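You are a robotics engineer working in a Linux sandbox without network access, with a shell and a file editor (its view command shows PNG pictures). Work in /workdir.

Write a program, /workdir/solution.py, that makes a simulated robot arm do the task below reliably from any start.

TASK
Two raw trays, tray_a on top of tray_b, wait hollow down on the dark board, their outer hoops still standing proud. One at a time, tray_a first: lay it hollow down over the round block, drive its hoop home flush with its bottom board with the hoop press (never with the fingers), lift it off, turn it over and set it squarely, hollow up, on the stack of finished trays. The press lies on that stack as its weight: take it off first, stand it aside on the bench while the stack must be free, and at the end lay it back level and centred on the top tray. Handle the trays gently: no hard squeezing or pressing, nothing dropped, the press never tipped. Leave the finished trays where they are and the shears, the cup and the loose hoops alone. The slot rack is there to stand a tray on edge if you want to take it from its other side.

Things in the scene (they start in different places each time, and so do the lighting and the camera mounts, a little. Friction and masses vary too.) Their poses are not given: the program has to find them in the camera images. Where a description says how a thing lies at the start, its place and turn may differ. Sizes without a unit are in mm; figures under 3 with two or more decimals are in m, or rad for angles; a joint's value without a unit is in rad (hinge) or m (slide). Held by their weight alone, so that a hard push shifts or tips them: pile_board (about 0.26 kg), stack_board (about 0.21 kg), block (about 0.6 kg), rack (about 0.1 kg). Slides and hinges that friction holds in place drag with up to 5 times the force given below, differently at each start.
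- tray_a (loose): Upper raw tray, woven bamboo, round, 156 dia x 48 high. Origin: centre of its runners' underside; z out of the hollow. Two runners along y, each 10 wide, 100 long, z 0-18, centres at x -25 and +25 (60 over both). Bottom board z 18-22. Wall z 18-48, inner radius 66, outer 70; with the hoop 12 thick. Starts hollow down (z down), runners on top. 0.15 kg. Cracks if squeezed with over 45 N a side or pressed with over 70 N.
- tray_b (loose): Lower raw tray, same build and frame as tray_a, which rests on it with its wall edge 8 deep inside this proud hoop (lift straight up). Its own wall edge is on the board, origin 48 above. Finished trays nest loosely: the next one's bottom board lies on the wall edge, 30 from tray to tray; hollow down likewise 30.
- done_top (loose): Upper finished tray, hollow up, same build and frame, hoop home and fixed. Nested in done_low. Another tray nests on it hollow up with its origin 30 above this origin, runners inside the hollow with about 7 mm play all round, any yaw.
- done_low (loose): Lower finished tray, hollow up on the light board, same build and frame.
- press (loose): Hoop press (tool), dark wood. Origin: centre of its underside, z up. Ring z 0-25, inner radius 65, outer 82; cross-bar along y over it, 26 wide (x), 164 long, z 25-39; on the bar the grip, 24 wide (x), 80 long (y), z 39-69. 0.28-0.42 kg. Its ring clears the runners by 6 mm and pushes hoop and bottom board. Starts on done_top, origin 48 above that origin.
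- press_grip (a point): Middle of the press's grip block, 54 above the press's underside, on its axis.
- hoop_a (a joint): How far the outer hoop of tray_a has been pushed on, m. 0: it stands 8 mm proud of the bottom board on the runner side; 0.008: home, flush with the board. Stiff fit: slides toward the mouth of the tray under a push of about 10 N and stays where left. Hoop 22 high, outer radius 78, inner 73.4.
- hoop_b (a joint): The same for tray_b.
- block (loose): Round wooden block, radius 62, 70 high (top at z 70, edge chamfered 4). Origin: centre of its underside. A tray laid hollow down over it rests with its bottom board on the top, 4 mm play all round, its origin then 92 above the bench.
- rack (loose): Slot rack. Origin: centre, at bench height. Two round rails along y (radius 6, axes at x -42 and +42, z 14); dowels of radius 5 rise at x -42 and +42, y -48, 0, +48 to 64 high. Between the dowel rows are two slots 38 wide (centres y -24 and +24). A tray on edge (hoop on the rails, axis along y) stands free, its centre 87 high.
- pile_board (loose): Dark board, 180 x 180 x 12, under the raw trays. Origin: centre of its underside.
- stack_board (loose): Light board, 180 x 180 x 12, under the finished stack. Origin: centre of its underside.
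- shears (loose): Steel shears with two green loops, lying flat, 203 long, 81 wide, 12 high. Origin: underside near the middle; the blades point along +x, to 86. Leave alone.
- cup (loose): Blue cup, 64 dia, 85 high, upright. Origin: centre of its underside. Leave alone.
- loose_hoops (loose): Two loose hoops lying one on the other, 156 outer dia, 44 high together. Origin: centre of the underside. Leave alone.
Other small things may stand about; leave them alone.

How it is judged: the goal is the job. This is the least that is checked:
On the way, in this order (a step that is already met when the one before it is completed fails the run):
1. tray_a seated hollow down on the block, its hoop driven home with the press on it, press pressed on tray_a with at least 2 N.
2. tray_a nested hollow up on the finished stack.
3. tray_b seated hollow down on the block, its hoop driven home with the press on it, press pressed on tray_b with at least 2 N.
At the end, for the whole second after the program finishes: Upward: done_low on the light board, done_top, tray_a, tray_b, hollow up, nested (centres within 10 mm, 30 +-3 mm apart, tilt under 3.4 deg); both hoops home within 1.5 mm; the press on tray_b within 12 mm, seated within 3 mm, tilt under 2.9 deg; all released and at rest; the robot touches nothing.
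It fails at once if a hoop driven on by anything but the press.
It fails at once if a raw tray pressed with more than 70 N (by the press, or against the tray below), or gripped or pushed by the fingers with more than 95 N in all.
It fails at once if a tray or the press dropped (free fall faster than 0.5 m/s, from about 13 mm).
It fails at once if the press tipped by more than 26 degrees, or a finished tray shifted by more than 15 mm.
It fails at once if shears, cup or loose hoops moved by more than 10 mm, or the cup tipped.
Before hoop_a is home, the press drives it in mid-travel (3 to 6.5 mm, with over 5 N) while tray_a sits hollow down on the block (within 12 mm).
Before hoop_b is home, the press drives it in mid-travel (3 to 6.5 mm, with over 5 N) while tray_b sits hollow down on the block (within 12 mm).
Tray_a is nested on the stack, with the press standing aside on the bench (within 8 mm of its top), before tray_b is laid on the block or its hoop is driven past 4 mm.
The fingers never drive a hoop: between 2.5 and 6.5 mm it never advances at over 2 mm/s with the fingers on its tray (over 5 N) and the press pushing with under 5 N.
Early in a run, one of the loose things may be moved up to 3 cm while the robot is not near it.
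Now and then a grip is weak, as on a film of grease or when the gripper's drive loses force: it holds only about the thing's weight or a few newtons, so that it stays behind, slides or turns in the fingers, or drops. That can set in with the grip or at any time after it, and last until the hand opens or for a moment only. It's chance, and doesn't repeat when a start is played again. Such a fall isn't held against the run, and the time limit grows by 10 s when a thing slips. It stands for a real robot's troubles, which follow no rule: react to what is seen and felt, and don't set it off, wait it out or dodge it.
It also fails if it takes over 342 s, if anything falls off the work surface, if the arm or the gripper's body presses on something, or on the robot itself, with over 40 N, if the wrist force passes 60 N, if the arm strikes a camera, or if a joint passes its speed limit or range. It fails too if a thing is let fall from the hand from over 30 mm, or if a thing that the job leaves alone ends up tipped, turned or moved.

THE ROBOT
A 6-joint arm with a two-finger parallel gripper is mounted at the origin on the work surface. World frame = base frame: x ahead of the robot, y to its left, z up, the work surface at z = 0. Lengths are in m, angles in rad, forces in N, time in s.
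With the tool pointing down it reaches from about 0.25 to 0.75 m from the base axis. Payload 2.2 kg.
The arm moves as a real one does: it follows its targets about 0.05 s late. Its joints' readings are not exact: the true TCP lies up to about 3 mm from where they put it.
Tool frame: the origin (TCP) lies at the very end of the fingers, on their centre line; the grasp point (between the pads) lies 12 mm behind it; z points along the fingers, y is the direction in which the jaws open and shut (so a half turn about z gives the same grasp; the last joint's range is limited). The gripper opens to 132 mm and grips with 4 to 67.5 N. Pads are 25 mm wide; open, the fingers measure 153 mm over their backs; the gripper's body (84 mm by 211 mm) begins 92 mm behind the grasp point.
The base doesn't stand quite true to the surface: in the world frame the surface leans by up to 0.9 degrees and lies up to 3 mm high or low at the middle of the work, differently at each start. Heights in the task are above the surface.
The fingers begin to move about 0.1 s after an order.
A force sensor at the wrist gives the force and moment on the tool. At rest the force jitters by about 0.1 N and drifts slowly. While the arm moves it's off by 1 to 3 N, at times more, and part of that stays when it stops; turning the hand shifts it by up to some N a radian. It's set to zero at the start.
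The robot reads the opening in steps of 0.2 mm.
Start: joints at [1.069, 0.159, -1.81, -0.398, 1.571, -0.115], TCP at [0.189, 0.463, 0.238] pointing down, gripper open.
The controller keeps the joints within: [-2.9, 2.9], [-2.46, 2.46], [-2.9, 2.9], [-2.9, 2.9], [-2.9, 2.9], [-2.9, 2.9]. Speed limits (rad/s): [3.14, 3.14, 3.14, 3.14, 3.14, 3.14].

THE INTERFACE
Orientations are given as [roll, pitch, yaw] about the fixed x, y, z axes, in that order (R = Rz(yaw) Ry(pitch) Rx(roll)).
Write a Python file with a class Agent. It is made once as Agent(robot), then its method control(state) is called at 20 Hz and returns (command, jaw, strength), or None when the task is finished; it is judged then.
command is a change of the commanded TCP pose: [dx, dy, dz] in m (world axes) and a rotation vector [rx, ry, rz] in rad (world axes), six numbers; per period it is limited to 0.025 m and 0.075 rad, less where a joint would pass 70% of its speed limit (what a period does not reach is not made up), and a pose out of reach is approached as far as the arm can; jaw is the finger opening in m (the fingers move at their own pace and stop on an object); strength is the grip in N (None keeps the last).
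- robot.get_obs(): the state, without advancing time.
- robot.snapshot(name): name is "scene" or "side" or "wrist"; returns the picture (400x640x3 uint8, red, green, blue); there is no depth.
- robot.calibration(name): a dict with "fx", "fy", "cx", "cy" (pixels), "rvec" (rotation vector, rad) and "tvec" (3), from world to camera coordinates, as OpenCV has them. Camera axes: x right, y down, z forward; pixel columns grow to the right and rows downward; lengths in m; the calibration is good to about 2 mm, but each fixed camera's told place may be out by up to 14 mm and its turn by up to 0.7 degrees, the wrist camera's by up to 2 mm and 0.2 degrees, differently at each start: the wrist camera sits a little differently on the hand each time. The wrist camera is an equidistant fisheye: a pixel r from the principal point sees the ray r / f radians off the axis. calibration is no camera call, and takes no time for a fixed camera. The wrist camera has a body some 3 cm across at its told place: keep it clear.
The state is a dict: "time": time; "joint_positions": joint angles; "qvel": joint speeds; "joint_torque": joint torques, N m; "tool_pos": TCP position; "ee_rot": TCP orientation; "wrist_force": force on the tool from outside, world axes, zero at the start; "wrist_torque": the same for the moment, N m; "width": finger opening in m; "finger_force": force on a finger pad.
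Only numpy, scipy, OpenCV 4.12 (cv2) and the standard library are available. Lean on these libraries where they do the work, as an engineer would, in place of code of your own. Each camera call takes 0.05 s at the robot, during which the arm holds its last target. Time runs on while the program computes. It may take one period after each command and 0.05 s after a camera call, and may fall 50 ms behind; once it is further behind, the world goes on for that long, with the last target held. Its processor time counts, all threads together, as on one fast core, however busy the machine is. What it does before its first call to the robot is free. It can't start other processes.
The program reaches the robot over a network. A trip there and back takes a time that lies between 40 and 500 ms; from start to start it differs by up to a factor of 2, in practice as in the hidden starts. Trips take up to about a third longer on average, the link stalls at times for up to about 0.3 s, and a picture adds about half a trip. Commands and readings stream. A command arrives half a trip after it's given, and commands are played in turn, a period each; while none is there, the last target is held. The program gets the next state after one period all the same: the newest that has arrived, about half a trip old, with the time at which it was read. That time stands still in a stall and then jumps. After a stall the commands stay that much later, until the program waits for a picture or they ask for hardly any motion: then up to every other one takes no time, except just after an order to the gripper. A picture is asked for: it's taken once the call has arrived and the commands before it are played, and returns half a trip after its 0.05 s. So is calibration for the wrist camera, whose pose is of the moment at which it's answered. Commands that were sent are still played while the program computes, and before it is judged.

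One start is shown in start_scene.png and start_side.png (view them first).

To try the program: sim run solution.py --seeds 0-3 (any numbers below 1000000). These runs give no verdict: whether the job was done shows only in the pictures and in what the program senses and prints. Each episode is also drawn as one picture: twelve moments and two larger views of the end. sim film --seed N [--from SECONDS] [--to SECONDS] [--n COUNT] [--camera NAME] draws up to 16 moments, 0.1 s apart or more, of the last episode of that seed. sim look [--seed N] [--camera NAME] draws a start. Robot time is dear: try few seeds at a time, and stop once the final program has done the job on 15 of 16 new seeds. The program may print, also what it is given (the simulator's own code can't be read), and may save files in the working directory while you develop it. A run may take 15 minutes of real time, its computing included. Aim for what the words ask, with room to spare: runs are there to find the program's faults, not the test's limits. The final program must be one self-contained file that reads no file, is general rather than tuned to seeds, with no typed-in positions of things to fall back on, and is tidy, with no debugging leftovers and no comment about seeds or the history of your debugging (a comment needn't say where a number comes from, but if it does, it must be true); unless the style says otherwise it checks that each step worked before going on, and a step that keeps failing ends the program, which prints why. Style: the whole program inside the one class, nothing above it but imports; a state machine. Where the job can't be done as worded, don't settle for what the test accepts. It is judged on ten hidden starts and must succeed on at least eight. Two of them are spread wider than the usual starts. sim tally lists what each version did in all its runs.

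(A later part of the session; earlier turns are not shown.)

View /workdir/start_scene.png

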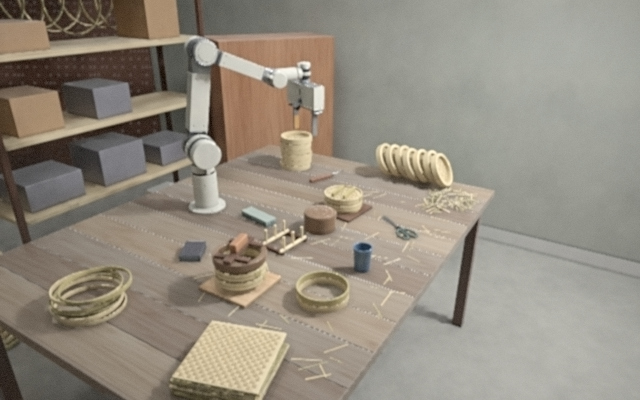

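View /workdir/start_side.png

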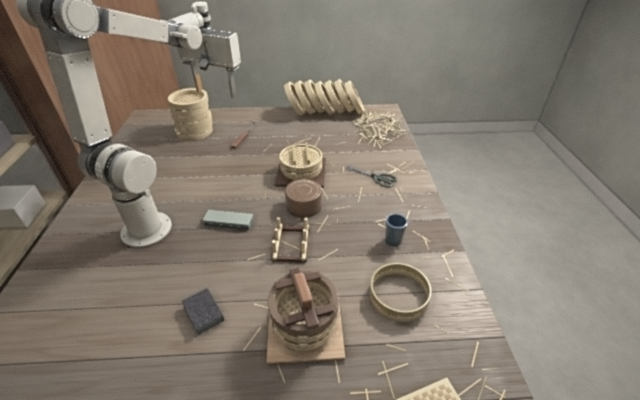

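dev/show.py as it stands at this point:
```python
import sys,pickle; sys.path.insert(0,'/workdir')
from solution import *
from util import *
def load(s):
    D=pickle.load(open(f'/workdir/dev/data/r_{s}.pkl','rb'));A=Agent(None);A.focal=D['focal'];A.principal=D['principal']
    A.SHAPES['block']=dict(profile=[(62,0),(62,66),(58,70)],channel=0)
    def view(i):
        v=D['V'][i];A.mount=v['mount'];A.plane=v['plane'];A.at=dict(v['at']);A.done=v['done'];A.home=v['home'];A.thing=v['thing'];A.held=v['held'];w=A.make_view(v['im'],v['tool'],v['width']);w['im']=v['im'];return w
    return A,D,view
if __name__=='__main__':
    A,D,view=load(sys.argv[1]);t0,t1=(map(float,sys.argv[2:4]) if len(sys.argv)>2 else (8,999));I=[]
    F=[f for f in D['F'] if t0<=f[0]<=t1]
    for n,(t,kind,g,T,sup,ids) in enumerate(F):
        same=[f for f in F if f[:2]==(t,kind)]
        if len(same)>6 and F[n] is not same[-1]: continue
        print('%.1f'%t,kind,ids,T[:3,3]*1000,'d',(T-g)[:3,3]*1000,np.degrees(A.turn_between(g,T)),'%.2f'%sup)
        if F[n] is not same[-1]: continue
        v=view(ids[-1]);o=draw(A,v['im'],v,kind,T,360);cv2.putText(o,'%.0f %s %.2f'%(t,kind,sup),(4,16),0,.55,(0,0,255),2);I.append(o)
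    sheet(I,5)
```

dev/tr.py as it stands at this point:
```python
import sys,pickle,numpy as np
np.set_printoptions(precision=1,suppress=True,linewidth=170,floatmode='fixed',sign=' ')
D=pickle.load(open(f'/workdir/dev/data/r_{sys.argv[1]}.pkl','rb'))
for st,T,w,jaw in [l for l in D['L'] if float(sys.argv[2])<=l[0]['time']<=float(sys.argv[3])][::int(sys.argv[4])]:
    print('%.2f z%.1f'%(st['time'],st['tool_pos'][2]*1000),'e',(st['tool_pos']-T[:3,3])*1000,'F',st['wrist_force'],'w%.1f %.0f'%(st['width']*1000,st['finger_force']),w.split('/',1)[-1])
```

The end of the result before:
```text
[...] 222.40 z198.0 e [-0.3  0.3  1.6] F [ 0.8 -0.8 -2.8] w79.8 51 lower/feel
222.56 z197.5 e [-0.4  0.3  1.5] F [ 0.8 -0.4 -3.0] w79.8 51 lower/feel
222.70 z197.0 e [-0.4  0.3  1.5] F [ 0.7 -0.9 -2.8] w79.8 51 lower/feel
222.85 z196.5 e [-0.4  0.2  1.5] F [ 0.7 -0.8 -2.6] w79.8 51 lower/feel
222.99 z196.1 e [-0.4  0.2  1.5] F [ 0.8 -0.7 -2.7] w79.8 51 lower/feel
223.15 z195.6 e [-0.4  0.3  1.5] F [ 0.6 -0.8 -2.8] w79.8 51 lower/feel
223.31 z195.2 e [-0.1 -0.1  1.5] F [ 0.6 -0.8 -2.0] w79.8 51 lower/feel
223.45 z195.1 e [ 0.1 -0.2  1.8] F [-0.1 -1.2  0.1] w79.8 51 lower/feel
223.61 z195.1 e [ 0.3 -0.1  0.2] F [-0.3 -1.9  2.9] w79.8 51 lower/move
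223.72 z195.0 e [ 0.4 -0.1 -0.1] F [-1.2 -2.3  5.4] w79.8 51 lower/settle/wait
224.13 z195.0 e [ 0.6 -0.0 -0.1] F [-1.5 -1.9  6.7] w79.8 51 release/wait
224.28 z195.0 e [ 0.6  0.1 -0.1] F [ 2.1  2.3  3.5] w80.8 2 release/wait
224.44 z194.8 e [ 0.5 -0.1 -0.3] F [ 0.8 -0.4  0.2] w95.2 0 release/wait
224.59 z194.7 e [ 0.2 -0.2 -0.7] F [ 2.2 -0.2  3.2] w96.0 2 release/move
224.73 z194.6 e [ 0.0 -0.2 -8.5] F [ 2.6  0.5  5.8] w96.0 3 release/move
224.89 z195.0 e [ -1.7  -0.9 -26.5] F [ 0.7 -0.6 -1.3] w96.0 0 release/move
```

```bash
cd /workdir; cat > dev/t4.py <<'E'
from show import *
A,D,view=load(0)
img=np.full((1000,1800,3),255,'u1')
for k,(t0,t1) in enumerate([(40,42.3),(31.3,38),(67,71),(84,94),(102,112),(224,226.3)]):
    L=[l for l in D['L'] if t0<=l[0]['time']<=t1]
    t=np.array([l[0]['time'] for l in L]);qc=np.array([A.joints(l[1]) for l in L]);q=np.array([l[0]['joint_positions'] for l in L])
    if k in(0,5):
        for a,b,c in list(zip(t,qc,q))[8:28]: print('%.2f'%a,(b-qc[0])[:4]*1000,(c-qc[0])[:4]*1000)
I=[]
for i in (15,26,16,27,17,28):
    v=view(i); g=v['tool']@A.held if A.held is not None else A.at['tray']
    best=[]
    for a in(-.15,0,.15):
      for b in(-.15,0,.15):
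        g1=v['tool']@A.pose(axes='xy',angles=(a,b))@A.held if A.held is not None else g
        T,s=A.fit('tray',g1,[v],A.FREE);best.append((s,T))
    s,T=max(best,key=lambda b:b[0]);R=v['tool'][:3,:3].T
    print(i,'%.2f'%s,R@(A.apply(T,(0,0,.03))-A.apply(g,(0,0,.03)))*1000,R@np.degrees(A.turn_between(g,T)),'tcp in tray',(np.linalg.inv(T)@v['tool'])[:3,3]*1000,(np.linalg.inv(g)@v['tool'])[:3,3]*1000)
    I.append(draw(A,v['im'],v,'tray',T,600))
sheet(I,3)
E
python3 dev/t4.py; python3 dev/tr.py 0 100.5 104 3; python3 dev/tr.py 0 187.5 191 3
```

View /workdir/m.png

```text
40.49 [0. 0. 0. 0.] [ 0.6  1.  -1.2 -5.6]
40.55 [0. 0. 0. 0.] [ 0.6  1.  -1.2 -5.6]
40.60 [0. 0. 0. 0.] [ 0.6  1.  -1.2 -5.6]
40.65 [-0.  -0.5  0.2  0.6] [ 0.6  1.  -1.2 -5.6]
40.69 [-0.  -2.5  0.9  3.5] [ 0.6  0.9 -1.2 -5.2]
40.75 [-0.  -7.6  2.8 10.4] [ 0.6  0.9 -1.1 -4.9]
40.80 [ -0.1 -16.3   6.2  22.5] [ 0.6  0.9 -1.  -4.7]
40.85 [ -0.1 -28.6  11.3  39.9] [ 0.5  0.8 -1.  -4. ]
40.90 [ -0.2 -43.6  17.9  61.4] [ 0.6 -0.9 -1.3  0.9]
40.94 [ -0.2 -59.3  25.3  84.6] [ 0.5 -4.5 -1.4 10.7]
41.00 [ -0.3 -73.6  32.6 106.2] [  0.6 -14.7  -0.6  30. ]
41.05 [ -0.3 -85.   38.7 123.7] [  0.5 -28.1   4.1  49.2]
41.10 [ -0.4 -92.9  43.1 136. ] [  0.6 -43.9  11.4  70.8]
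41.13 [ -0.4 -97.3  45.7 143. ] [  0.5 -54.8  16.8  85.7]
41.19 [ -0.4 -99.1  46.8 145.8] [  0.6 -72.3  25.9 109.7]
41.23 [ -0.4 -99.5  47.  146.5] [  0.6 -82.5  31.3 123.7]
41.30 [   1.1 -103.6   47.5  151.2] [  0.5 -93.4  37.7 138.7]
41.34 [   7.1 -120.1   49.9  170. ] [  0.6 -97.1  40.4 143.4]
41.39 [  19.2 -152.3   55.8  208.3] [  0.6 -99.   42.3 145.8]
41.44 [  36.2 -195.1   66.9  262.1] [   0.6 -100.    43.1  147.7]
224.48 [0. 0. 0. 0.] [ 0.3 -0.6 -4.6 -7.5]
224.54 [0. 0. 0. 0.] [ 0.3 -0.6 -4.5 -7.1]
224.59 [-0.  -0.3  0.5  0.8] [ 0.3 -0.6 -4.5 -6.7]
224.64 [-0.  -1.6  2.5  4.1] [ 0.3 -0.7 -4.4 -6.4]
224.69 [-0.1 -4.5  7.3 11.8] [ 0.3 -0.7 -4.4 -6.1]
224.73 [-0.1 -9.2 15.4 24.6] [ 0.3 -0.7 -4.3 -5.8]
224.79 [ -0.2 -15.3  26.6  41.9] [ 0.3 -0.7 -3.6 -4. ]
224.83 [ -0.3 -22.1  39.8  61.9] [ 0.3 -0.7 -1.9 -0.1]
224.89 [ -0.4 -28.6  53.3  81.9] [ 0.3 -1.3  2.8 12.3]
224.93 [ -0.5 -33.9  65.4  99.3] [ 0.3 -4.   8.6 25.6]
224.98 [ -0.5 -37.7  74.6 112.4] [ 0.3 -9.8 19.5 43.3]
225.04 [ -0.6 -40.   80.3 120.2] [  0.3 -18.2  35.6  65.6]
225.09 [ -0.6 -40.9  82.7 123.6] [  0.3 -25.3  49.9  84.5]
225.13 [ -0.6 -41.1  83.3 124.4] [  0.3 -30.3  60.6  98.4]
225.18 [ -0.6 -42.6  87.1 129.7] [  0.3 -34.8  70.5 111.1]
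225.23 [ -0.6 -46.2  97.4 143.7] [  0.3 -38.   76.8 118.7]
225.29 [ -0.6 -49.7 107.9 157.6] [  0.3 -40.   79.7 122.3]
225.33 [ -0.6 -51.  112.  163. ] [  0.3 -40.6  80.3 123.9]
225.38 [  1.2 -56.8 111.5 168.5] [  0.3 -41.8  83.1 130.3]
225.44 [  7.7 -77.3 110.6 188.8] [  0.3 -45.4  93.3 146. ]
15 0.90 [-0.  -0.3 -3.4] [0.9 0.2 0.3] tcp in tray [ 0.2  1.1 11.6] [0.2 3.6 9.2]
26 0.86 [ 2.3 -0.5 -1.3] [ 1.4  1.4 -0. ] tcp in tray [ 0.   4.4 11.6] [-0.   4.1  9.2]
16 0.79 [ 2.  -3.  -2.4] [ 0.1 -0.6 -0.1] tcp in tray [  2.5  97.7 143.5] [ -0.3 102.  142.5]
27 0.71 [-6.9 -4.1  2.1] [ 0.1 -1.5 -0.1] tcp in tray [  4.  107.1 139.6] [  0.1 103.9 140.8]
17 0.80 [0.4 6.  4.2] [-2.1  2.2  0.9] tcp in tray [-77.1  -2.4  36.8] [-71.3  -3.3  29.5]
28 0.82 [-2.7 -4.6  7.7] [ 6.1 -0.3 -2.7] tcp in tray [74.9  1.3 44.6] [71.4 -3.2 29.6]
100.50 z104.4 e [ 0.5  2.1  1.7] F [-0.6 -1.3  3.7] w34.1 0 take/move
100.65 z103.8 e [ 0.2  6.4  3.2] F [-0.0 -1.5  7.2] w34.1 0 take/move
100.80 z101.6 e [ 0.4  9.6  4.0] F [ 0.7 -3.5 11.0] w34.1 0 take/move
100.94 z97.4 e [  0.0  10.0   2.9] F [ 1.9 -2.7  7.5] w34.1 0 take/move
101.10 z92.3 e [-1.7  9.4  0.9] F [ 0.2 -1.3  2.3] w34.1 0 take/move
101.25 z90.7 e [-1.4  9.0  2.0] F [ 0.3 -1.1  1.0] w34.1 0 take/move
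101.39 z88.6 e [-1.2  5.7  1.5] F [-0.2 -1.3  1.3] w34.1 0 take/move
101.54 z87.1 e [-0.7  1.0  0.2] F [ 0.2 -1.7  0.6] w34.1 0 take/move
101.69 z86.9 e [-0.3 -0.3  0.1] F [ 0.4 -1.2  0.9] w34.1 0 take/wait
101.85 z87.0 e [-0.2 -0.3  0.2] F [ 0.1 -1.2  0.8] w34.1 0 take/wait
101.98 z87.1 e [-0.2 -0.3  0.2] F [ 0.1 -1.1  1.0] w29.4 0 take/wait
102.14 z87.1 e [-0.2 -0.3  0.2] F [ 0.1 -1.2 -0.4] w11.4 30 take/wait
102.30 z87.1 e [-0.2 -0.3  0.2] F [ 0.0 -1.1 -0.6] w11.4 30 take/settle/wait
102.55 z87.1 e [-0.2 -0.3 -1.2] F [ 0.2 -1.1 -0.7] w11.4 30 carry_above/travel/move
102.70 z87.6 e [-0.0 -0.2 -9.2] F [-0.0 -1.1 -0.9] w11.4 30 carry_above/travel/move
102.84 z92.9 e [ -1.0  -0.6 -19.8] F [ 0.0 -0.8 -1.0] w11.4 30 carry_above/travel/move
102.98 z106.1 e [ -2.0  -1.1 -23.8] F [-0.6 -1.0 -0.9] w11.4 30 carry_above/travel/move
103.14 z126.0 e [ -0.5  -0.4 -21.1] F [ 0.4 -1.3 -1.0] w11.4 30 carry_above/travel/move
103.30 z143.8 e [ -0.2  -0.3 -20.5] F [ 0.0 -0.7 -0.2] w11.4 30 carry_above/travel/move
103.45 z160.3 e [ -0.4  -0.4 -21.2] F [ 1.0 -1.6 -0.7] w11.4 30 carry_above/travel/move
103.60 z177.7 e [ -0.3  -0.3 -17.8] F [-0.4 -1.8 -1.6] w11.4 30 carry_above/travel/move
103.74 z192.7 e [-0.1 -0.2 -8.5] F [-0.4 -0.9 -0.4] w11.4 30 carry_above/travel/move
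103.90 z201.7 e [ 0.0 -0.3  0.0] F [ 0.2 -1.2  0.1] w11.4 30 carry_above/travel/move
187.51 z109.0 e [-0.2 -0.1  7.1] F [-0.5 -0.3 -2.1] w59.8 32 lower/move
187.66 z106.0 e [-0.2 -0.1  4.7] F [-0.5 -0.2 -1.7] w59.8 32 lower/move
187.81 z103.2 e [-0.3 -0.1  2.0] F [-0.3  0.2 -2.1] w59.8 32 lower/feel/settle/wait
188.17 z101.4 e [-0.3 -0.0  0.4] F [-0.7 -0.0 -2.0] w59.8 32 lower/feel
188.32 z101.4 e [-0.3 -0.0  0.9] F [-0.9 -0.2 -2.0] w59.8 32 lower/feel
188.47 z101.2 e [ 0.1  0.2  1.1] F [-0.2  0.1 -1.8] w59.8 32 lower/feel
188.62 z100.2 e [-0.4 -0.1  0.6] F [-0.5  0.1 -2.1] w59.8 32 lower/feel
188.78 z100.0 e [-0.2 -0.0  0.9] F [-1.4  0.0 -0.0] w59.8 32 lower/feel
188.92 z99.9 e [ 0.0  0.1  0.4] F [-1.9 -0.2  2.0] w59.8 32 lower/move
189.03 z99.8 e [ 0.2  0.1 -0.1] F [-2.4 -0.1  3.6] w59.8 32 lower/settle/wait
189.34 z99.8 e [ 0.2  0.2 -0.1] F [-2.5 -0.2  3.7] w59.8 32 release/wait
189.48 z99.8 e [ 0.2  0.2 -0.1] F [-2.4 -0.2  3.6] w59.8 32 release/wait
189.63 z99.7 e [-0.0  0.1 -0.3] F [-0.3  0.3 -0.4] w74.0 0 release/wait
189.79 z99.6 e [-0.3 -0.1 -0.4] F [-0.2  0.1 -0.6] w76.0 0 release/wait
189.93 z99.5 e [-0.2 -2.1 -2.4] F [-0.4  0.1 -0.6] w76.0 0 release/move
190.08 z99.0 e [ -0.7 -12.6 -12.9] F [ 0.1  0.3 -0.2] w76.0 0 release/move
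190.22 z103.9 e [ -1.9 -21.8 -20.2] F [ 0.3 -0.7 -0.9] w76.0 0 release/move
190.38 z118.7 e [ -0.9 -12.3  -9.7] F [-0.2 -0.3 -0.3] w76.0 0 release/move
190.54 z126.5 e [-0.7 -4.4 -4.5] F [-0.5  0.3 -0.3] w76.0 0 travel/move
190.69 z128.1 e [ -1.2  -2.6 -26.2] F [-0.1 -0.2 -1.5] w76.0 0 travel/move
190.84 z144.5 e [ -2.1  -2.2 -44.8] F [-0.2 -0.2 -3.0] w76.0 0 travel/move
190.99 z181.6 e [ -0.8  -1.3 -22.5] F [-0.3 -0.4 -0.3] w76.0 0 travel/move
```

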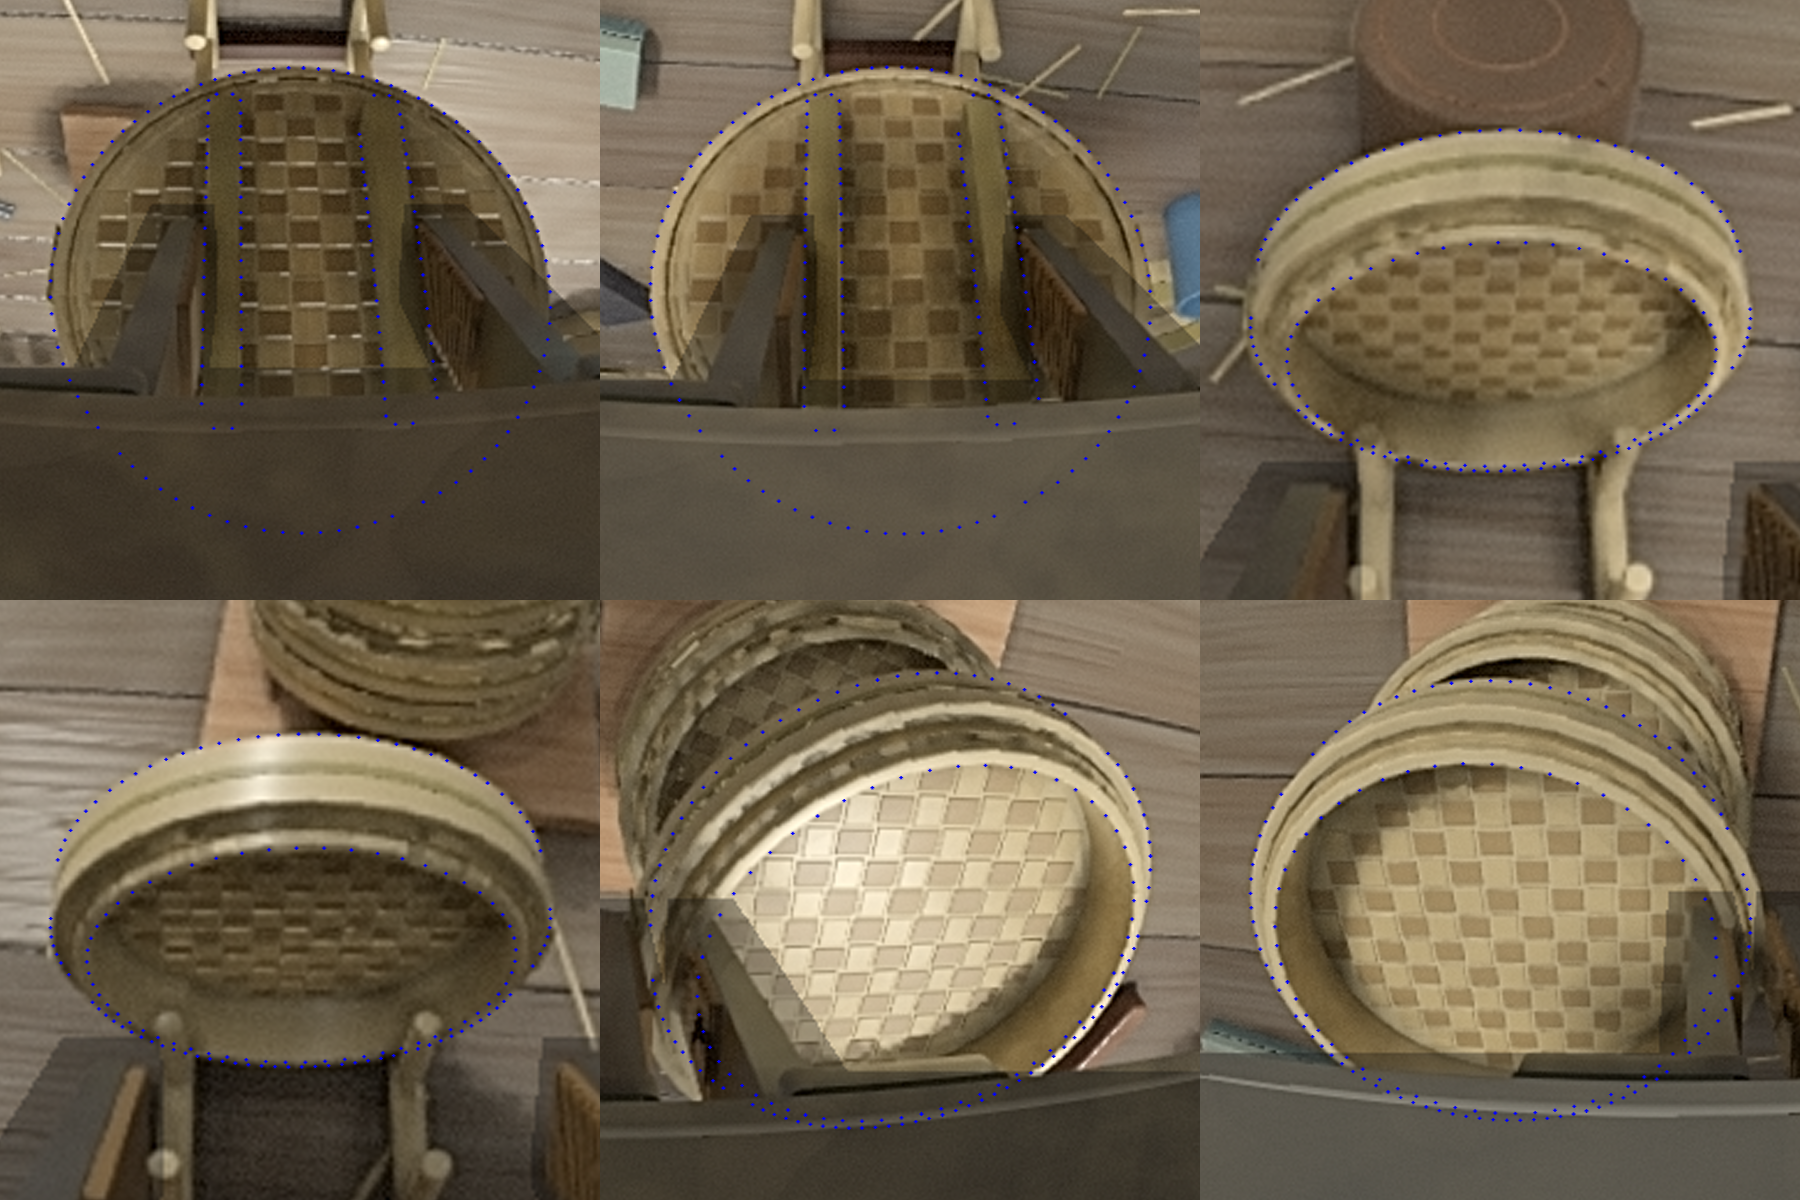

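```bash
cd /workdir; cat > dev/t5.py <<'E'
from show import *
A,D,view=load(0)
view(16)
for l in [l for l in D['L'] if 99.5<=l[0]['time']<=102][::4]:
    A.state=l[0];T=A.tool();print('%.1f'%l[0]['time'],T[:3,3]*1000,np.degrees(A.angles(T)),np.degrees(l[0]['joint_positions']),A.clearance(T)*1000,l[0]['wrist_force'],l[0]['wrist_torque']*10)
print(A.obstacles()*1000)
for t,kind,g,T,sup,ids in D['F']:
    if t>20 and kind in('stack','raw','tray'):
        v=view(ids[0]);r=A.edge_offsets(kind,T,v,.003);P=r[:,:3]@T[:3,:3];rad=np.hypot(P[:,0],P[:,1])*1000
        print('%.0f'%t,kind,[(a,round(1000*np.median(r[m,6]),2).item()) for a,b in((0,60),(65,67),(69,71),(73,74),(76,79)) for m in [(rad>a)&(rad<b)&(r[:,7]>.5)] if m.sum()>5])
E
python3 dev/t5.py; sim film --seed 0 --from 99.6 --to 102 --n 4 --camera scene;sim film --seed 0 --from 196 --to 204 --n 4 --camera side
```

```text
99.5 [531.7 107.6 204. ] [-85.6 -67.9 180.5] [ 29.   38.1 -75.5  21.4  32.3 140.1] 107.59508881230073 [ 1.7 -1.   0.3] [10.5  0.8  0.4]
99.7 [533.5 104.5 204.2] [-85.8 -68.6 180.5] [ 28.8  38.6 -74.9  22.5  31.7 140.8] 106.3203244702726 [ 0.2 -1.   1. ] [10.2  0.8 -0.1]
99.9 [535.6 103.5 192.7] [-86.6 -68.5 181.2] [ 28.6  39.5 -75.7  20.6  31.7 140.8] 94.6303996565565 [ 0.8 -1.5  2.9] [8.9 0.7 0.1]
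100.1 [535.  102.6 149.5] [-86.1 -68.5 180.6] [ 28.5  42.7 -78.9  14.3  31.7 140.8] 51.72033215670435 [ 0.7 -1.   1. ] [10.2  0.8 -0.2]
100.3 [534.1 102.1 110.3] [-85.4 -68.7 179.8] [ 28.5  46.2 -80.9   9.1  31.7 140.8] 18.079142160998053 [-0.5 -1.4 -0.5] [11.3  0.8 -0.3]
100.5 [534.7 102.  104.4] [-85.8 -68.6 180.3] [ 28.5  46.8 -81.2   8.1  31.7 140.8] 12.19661918402709 [-0.6 -1.3  3.7] [ 7.6  1.6 -0.8]
100.7 [535.  100.1 103.3] [-86.3 -68.6 180.7] [ 28.3  46.8 -81.6   7.5  31.6 140.8] 11.99794725820713 [-0.1 -2.3  8.4] [ 2.7  1.3 -0.3]
100.9 [536.1  91.6  98.9] [-86.1 -68.7 180.6] [ 27.6  46.8 -83.2   5.3  31.  139.8] 11.867660979346912 [ 1.8 -3.3  9.5] [ 0.3 -0.3  1.6]
101.1 [534.7  80.8  92.3] [-85.1 -68.8 179.4] [ 26.7  46.7 -85.4   2.4  30.5 138.5] 10.703711649886454 [ 0.2 -1.3  2.3] [ 8.2  0.7 -0.2]
101.3 [535.6  71.1  90.1] [-85.3 -68.7 179.6] [ 25.8  46.4 -87.4  -0.6  29.9 137.2] 12.80974937312998 [ 0.2 -1.4  1. ] [10.2  0.8 -0.1]
101.5 [536.4  61.7  87.4] [-85.5 -68.7 179.8] [ 25.   46.2 -89.1  -3.3  29.4 136. ] 11.493756617971071 [-0.1 -1.8  0.8] [10.   0.8 -0.1]
101.7 [537.   59.4  86.9] [-85.6 -68.6 180. ] [ 24.8  46.2 -89.6  -4.   29.2 135.6] 11.101913955834444 [ 0.4 -1.2  0.9] [10.2  0.8 -0.1]
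101.9 [537.1  59.4  87. ] [-85.6 -68.6 180. ] [ 24.8  46.2 -89.6  -4.   29.2 135.6] 11.251415144798798 [ 0.2 -1.   1.1] [10.2  0.7 -0.1]
[[ 477.5 -104.3   62.    72.9]
 [ 460.1   83.4   75.    66.7]
 [ 504.1  313.3   78.    96.4]
 [ 401.3  524.8   82.    77.3]
 [ 535.  -377.1   78.    60.4]]
23 stack [(65, 0.46), (76, 0.27)]
34 raw [(0, -0.91), (73, 0.33), (76, 0.25)]
34 raw [(0, -0.98), (73, 0.33), (76, 0.29)]
42 raw [(0, -0.81), (73, 0.35), (76, 0.5)]
79 tray [(0, -0.81), (76, 0.75)]
88 tray [(0, -0.35), (76, 0.01)]
88 tray [(0, -0.41), (76, 0.09)]
98 tray [(65, 0.11), (69, -0.07), (76, 0.35)]
106 tray [(65, -1.73), (69, 0.71), (76, -1.12)]
115 stack [(65, 0.34), (76, 0.38)]
117 raw [(0, -0.51), (73, 0.63), (76, 0.53)]
127 raw [(0, -1.22), (73, 0.19), (76, 0.34)]
127 raw [(0, -1.26), (73, 0.18), (76, 0.43)]
135 raw [(0, -0.92), (73, 0.33), (76, 0.51)]
175 tray [(0, -0.67), (76, 0.83)]
184 tray [(0, -0.2), (76, -0.0)]
184 tray [(0, -0.19), (76, -0.03)]
193 tray [(65, -0.38), (69, -0.25), (76, -0.66)]
203 tray [(65, -0.04), (69, 1.03), (76, 0.17)]
209 stack [(65, 0.43), (76, 0.37)]
picture: /workdir/pics/part_0_0.png
picture: /workdir/pics/part_1_0.png
```

View /workdir/pics/part_0_0.png

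View /workdir/pics/part_1_0.png

```bash
cd /workdir; sim film --seed 0 --from 100.3 --to 101.5 --n 4 --camera side;sim film --seed 0 --from 100.3 --to 101.5 --n 4 --camera wrist; python3 -c "
import cv2,numpy as np
cv2.imwrite('m.png',np.vstack([cv2.imread('pics/part_%d_0.png'%i) for i in (2,3)]))"
```

View /workdir/m.png

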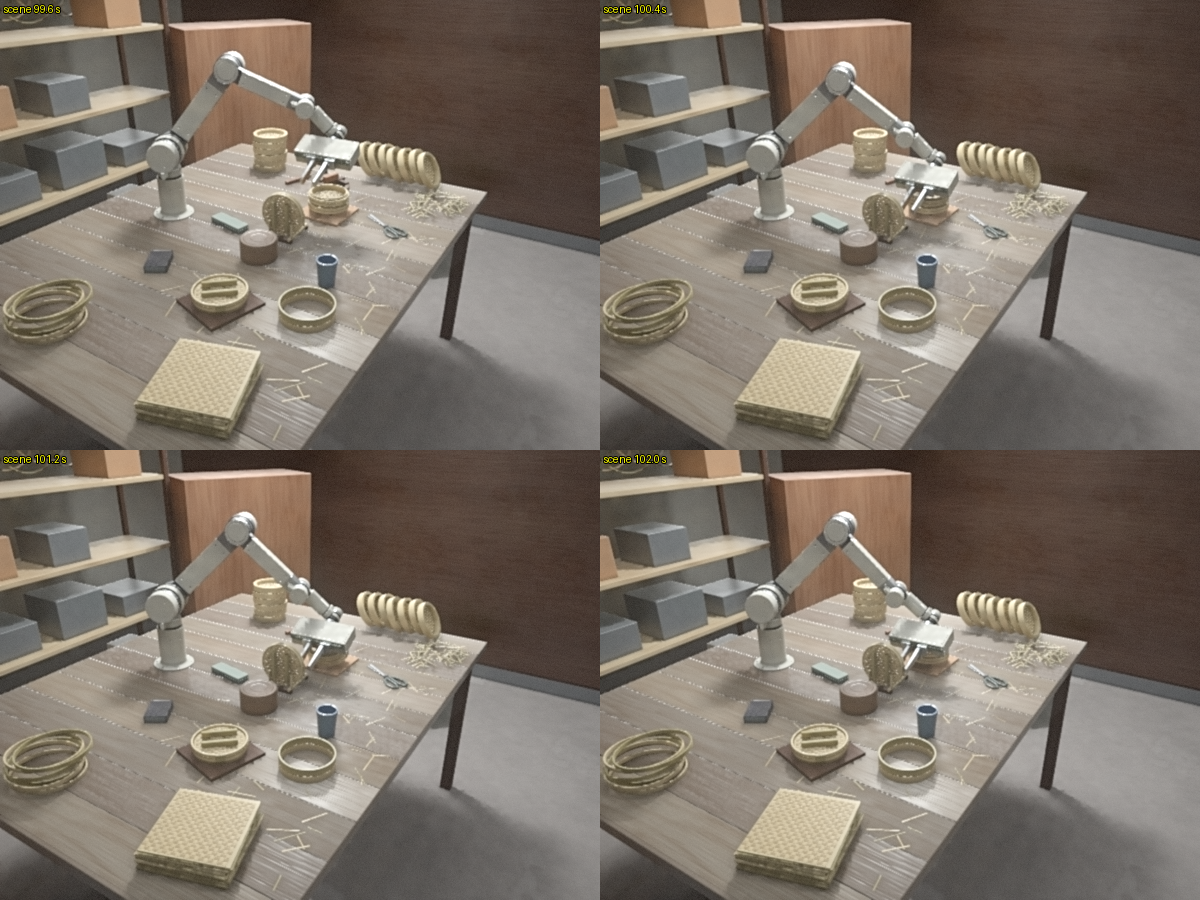

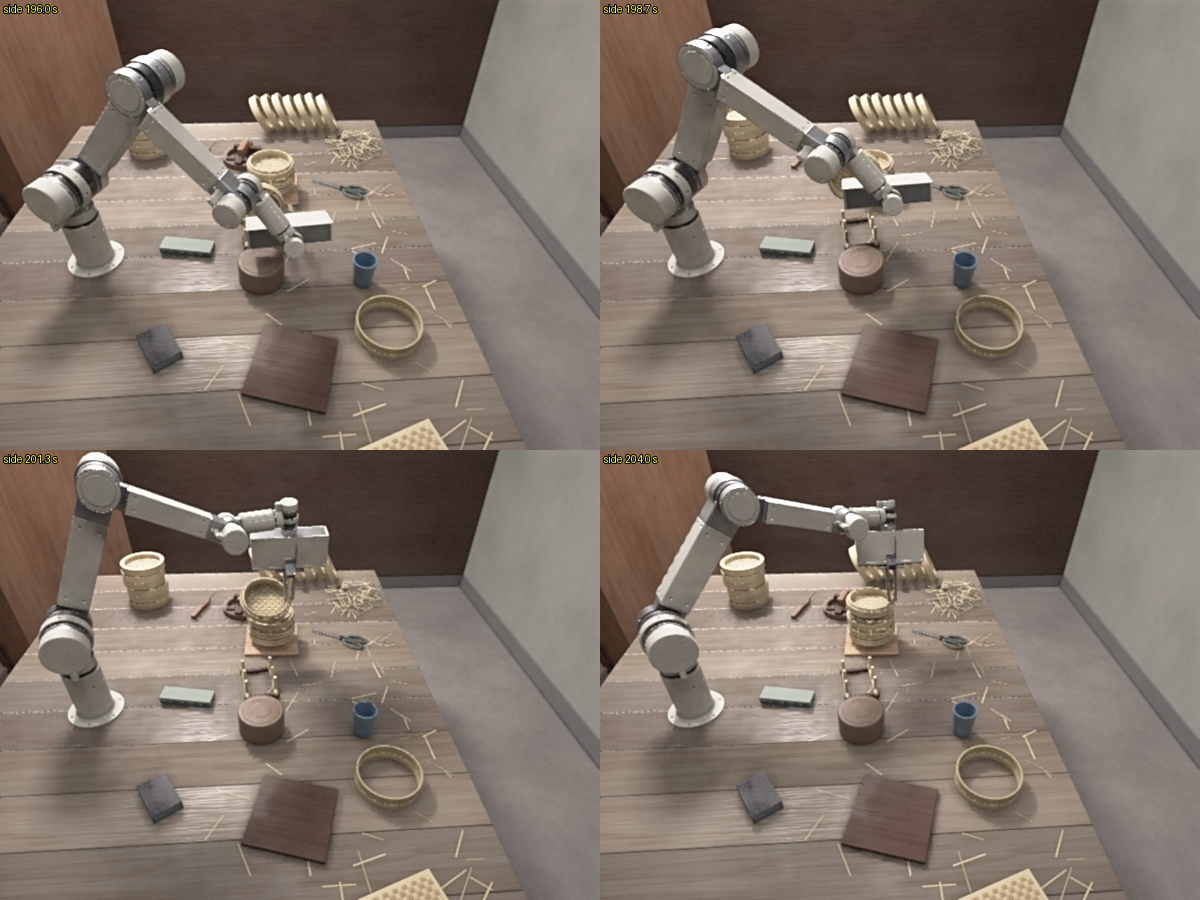

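```text
picture: /workdir/pics/part_2_0.png
picture: /workdir/pics/part_3_0.png
```

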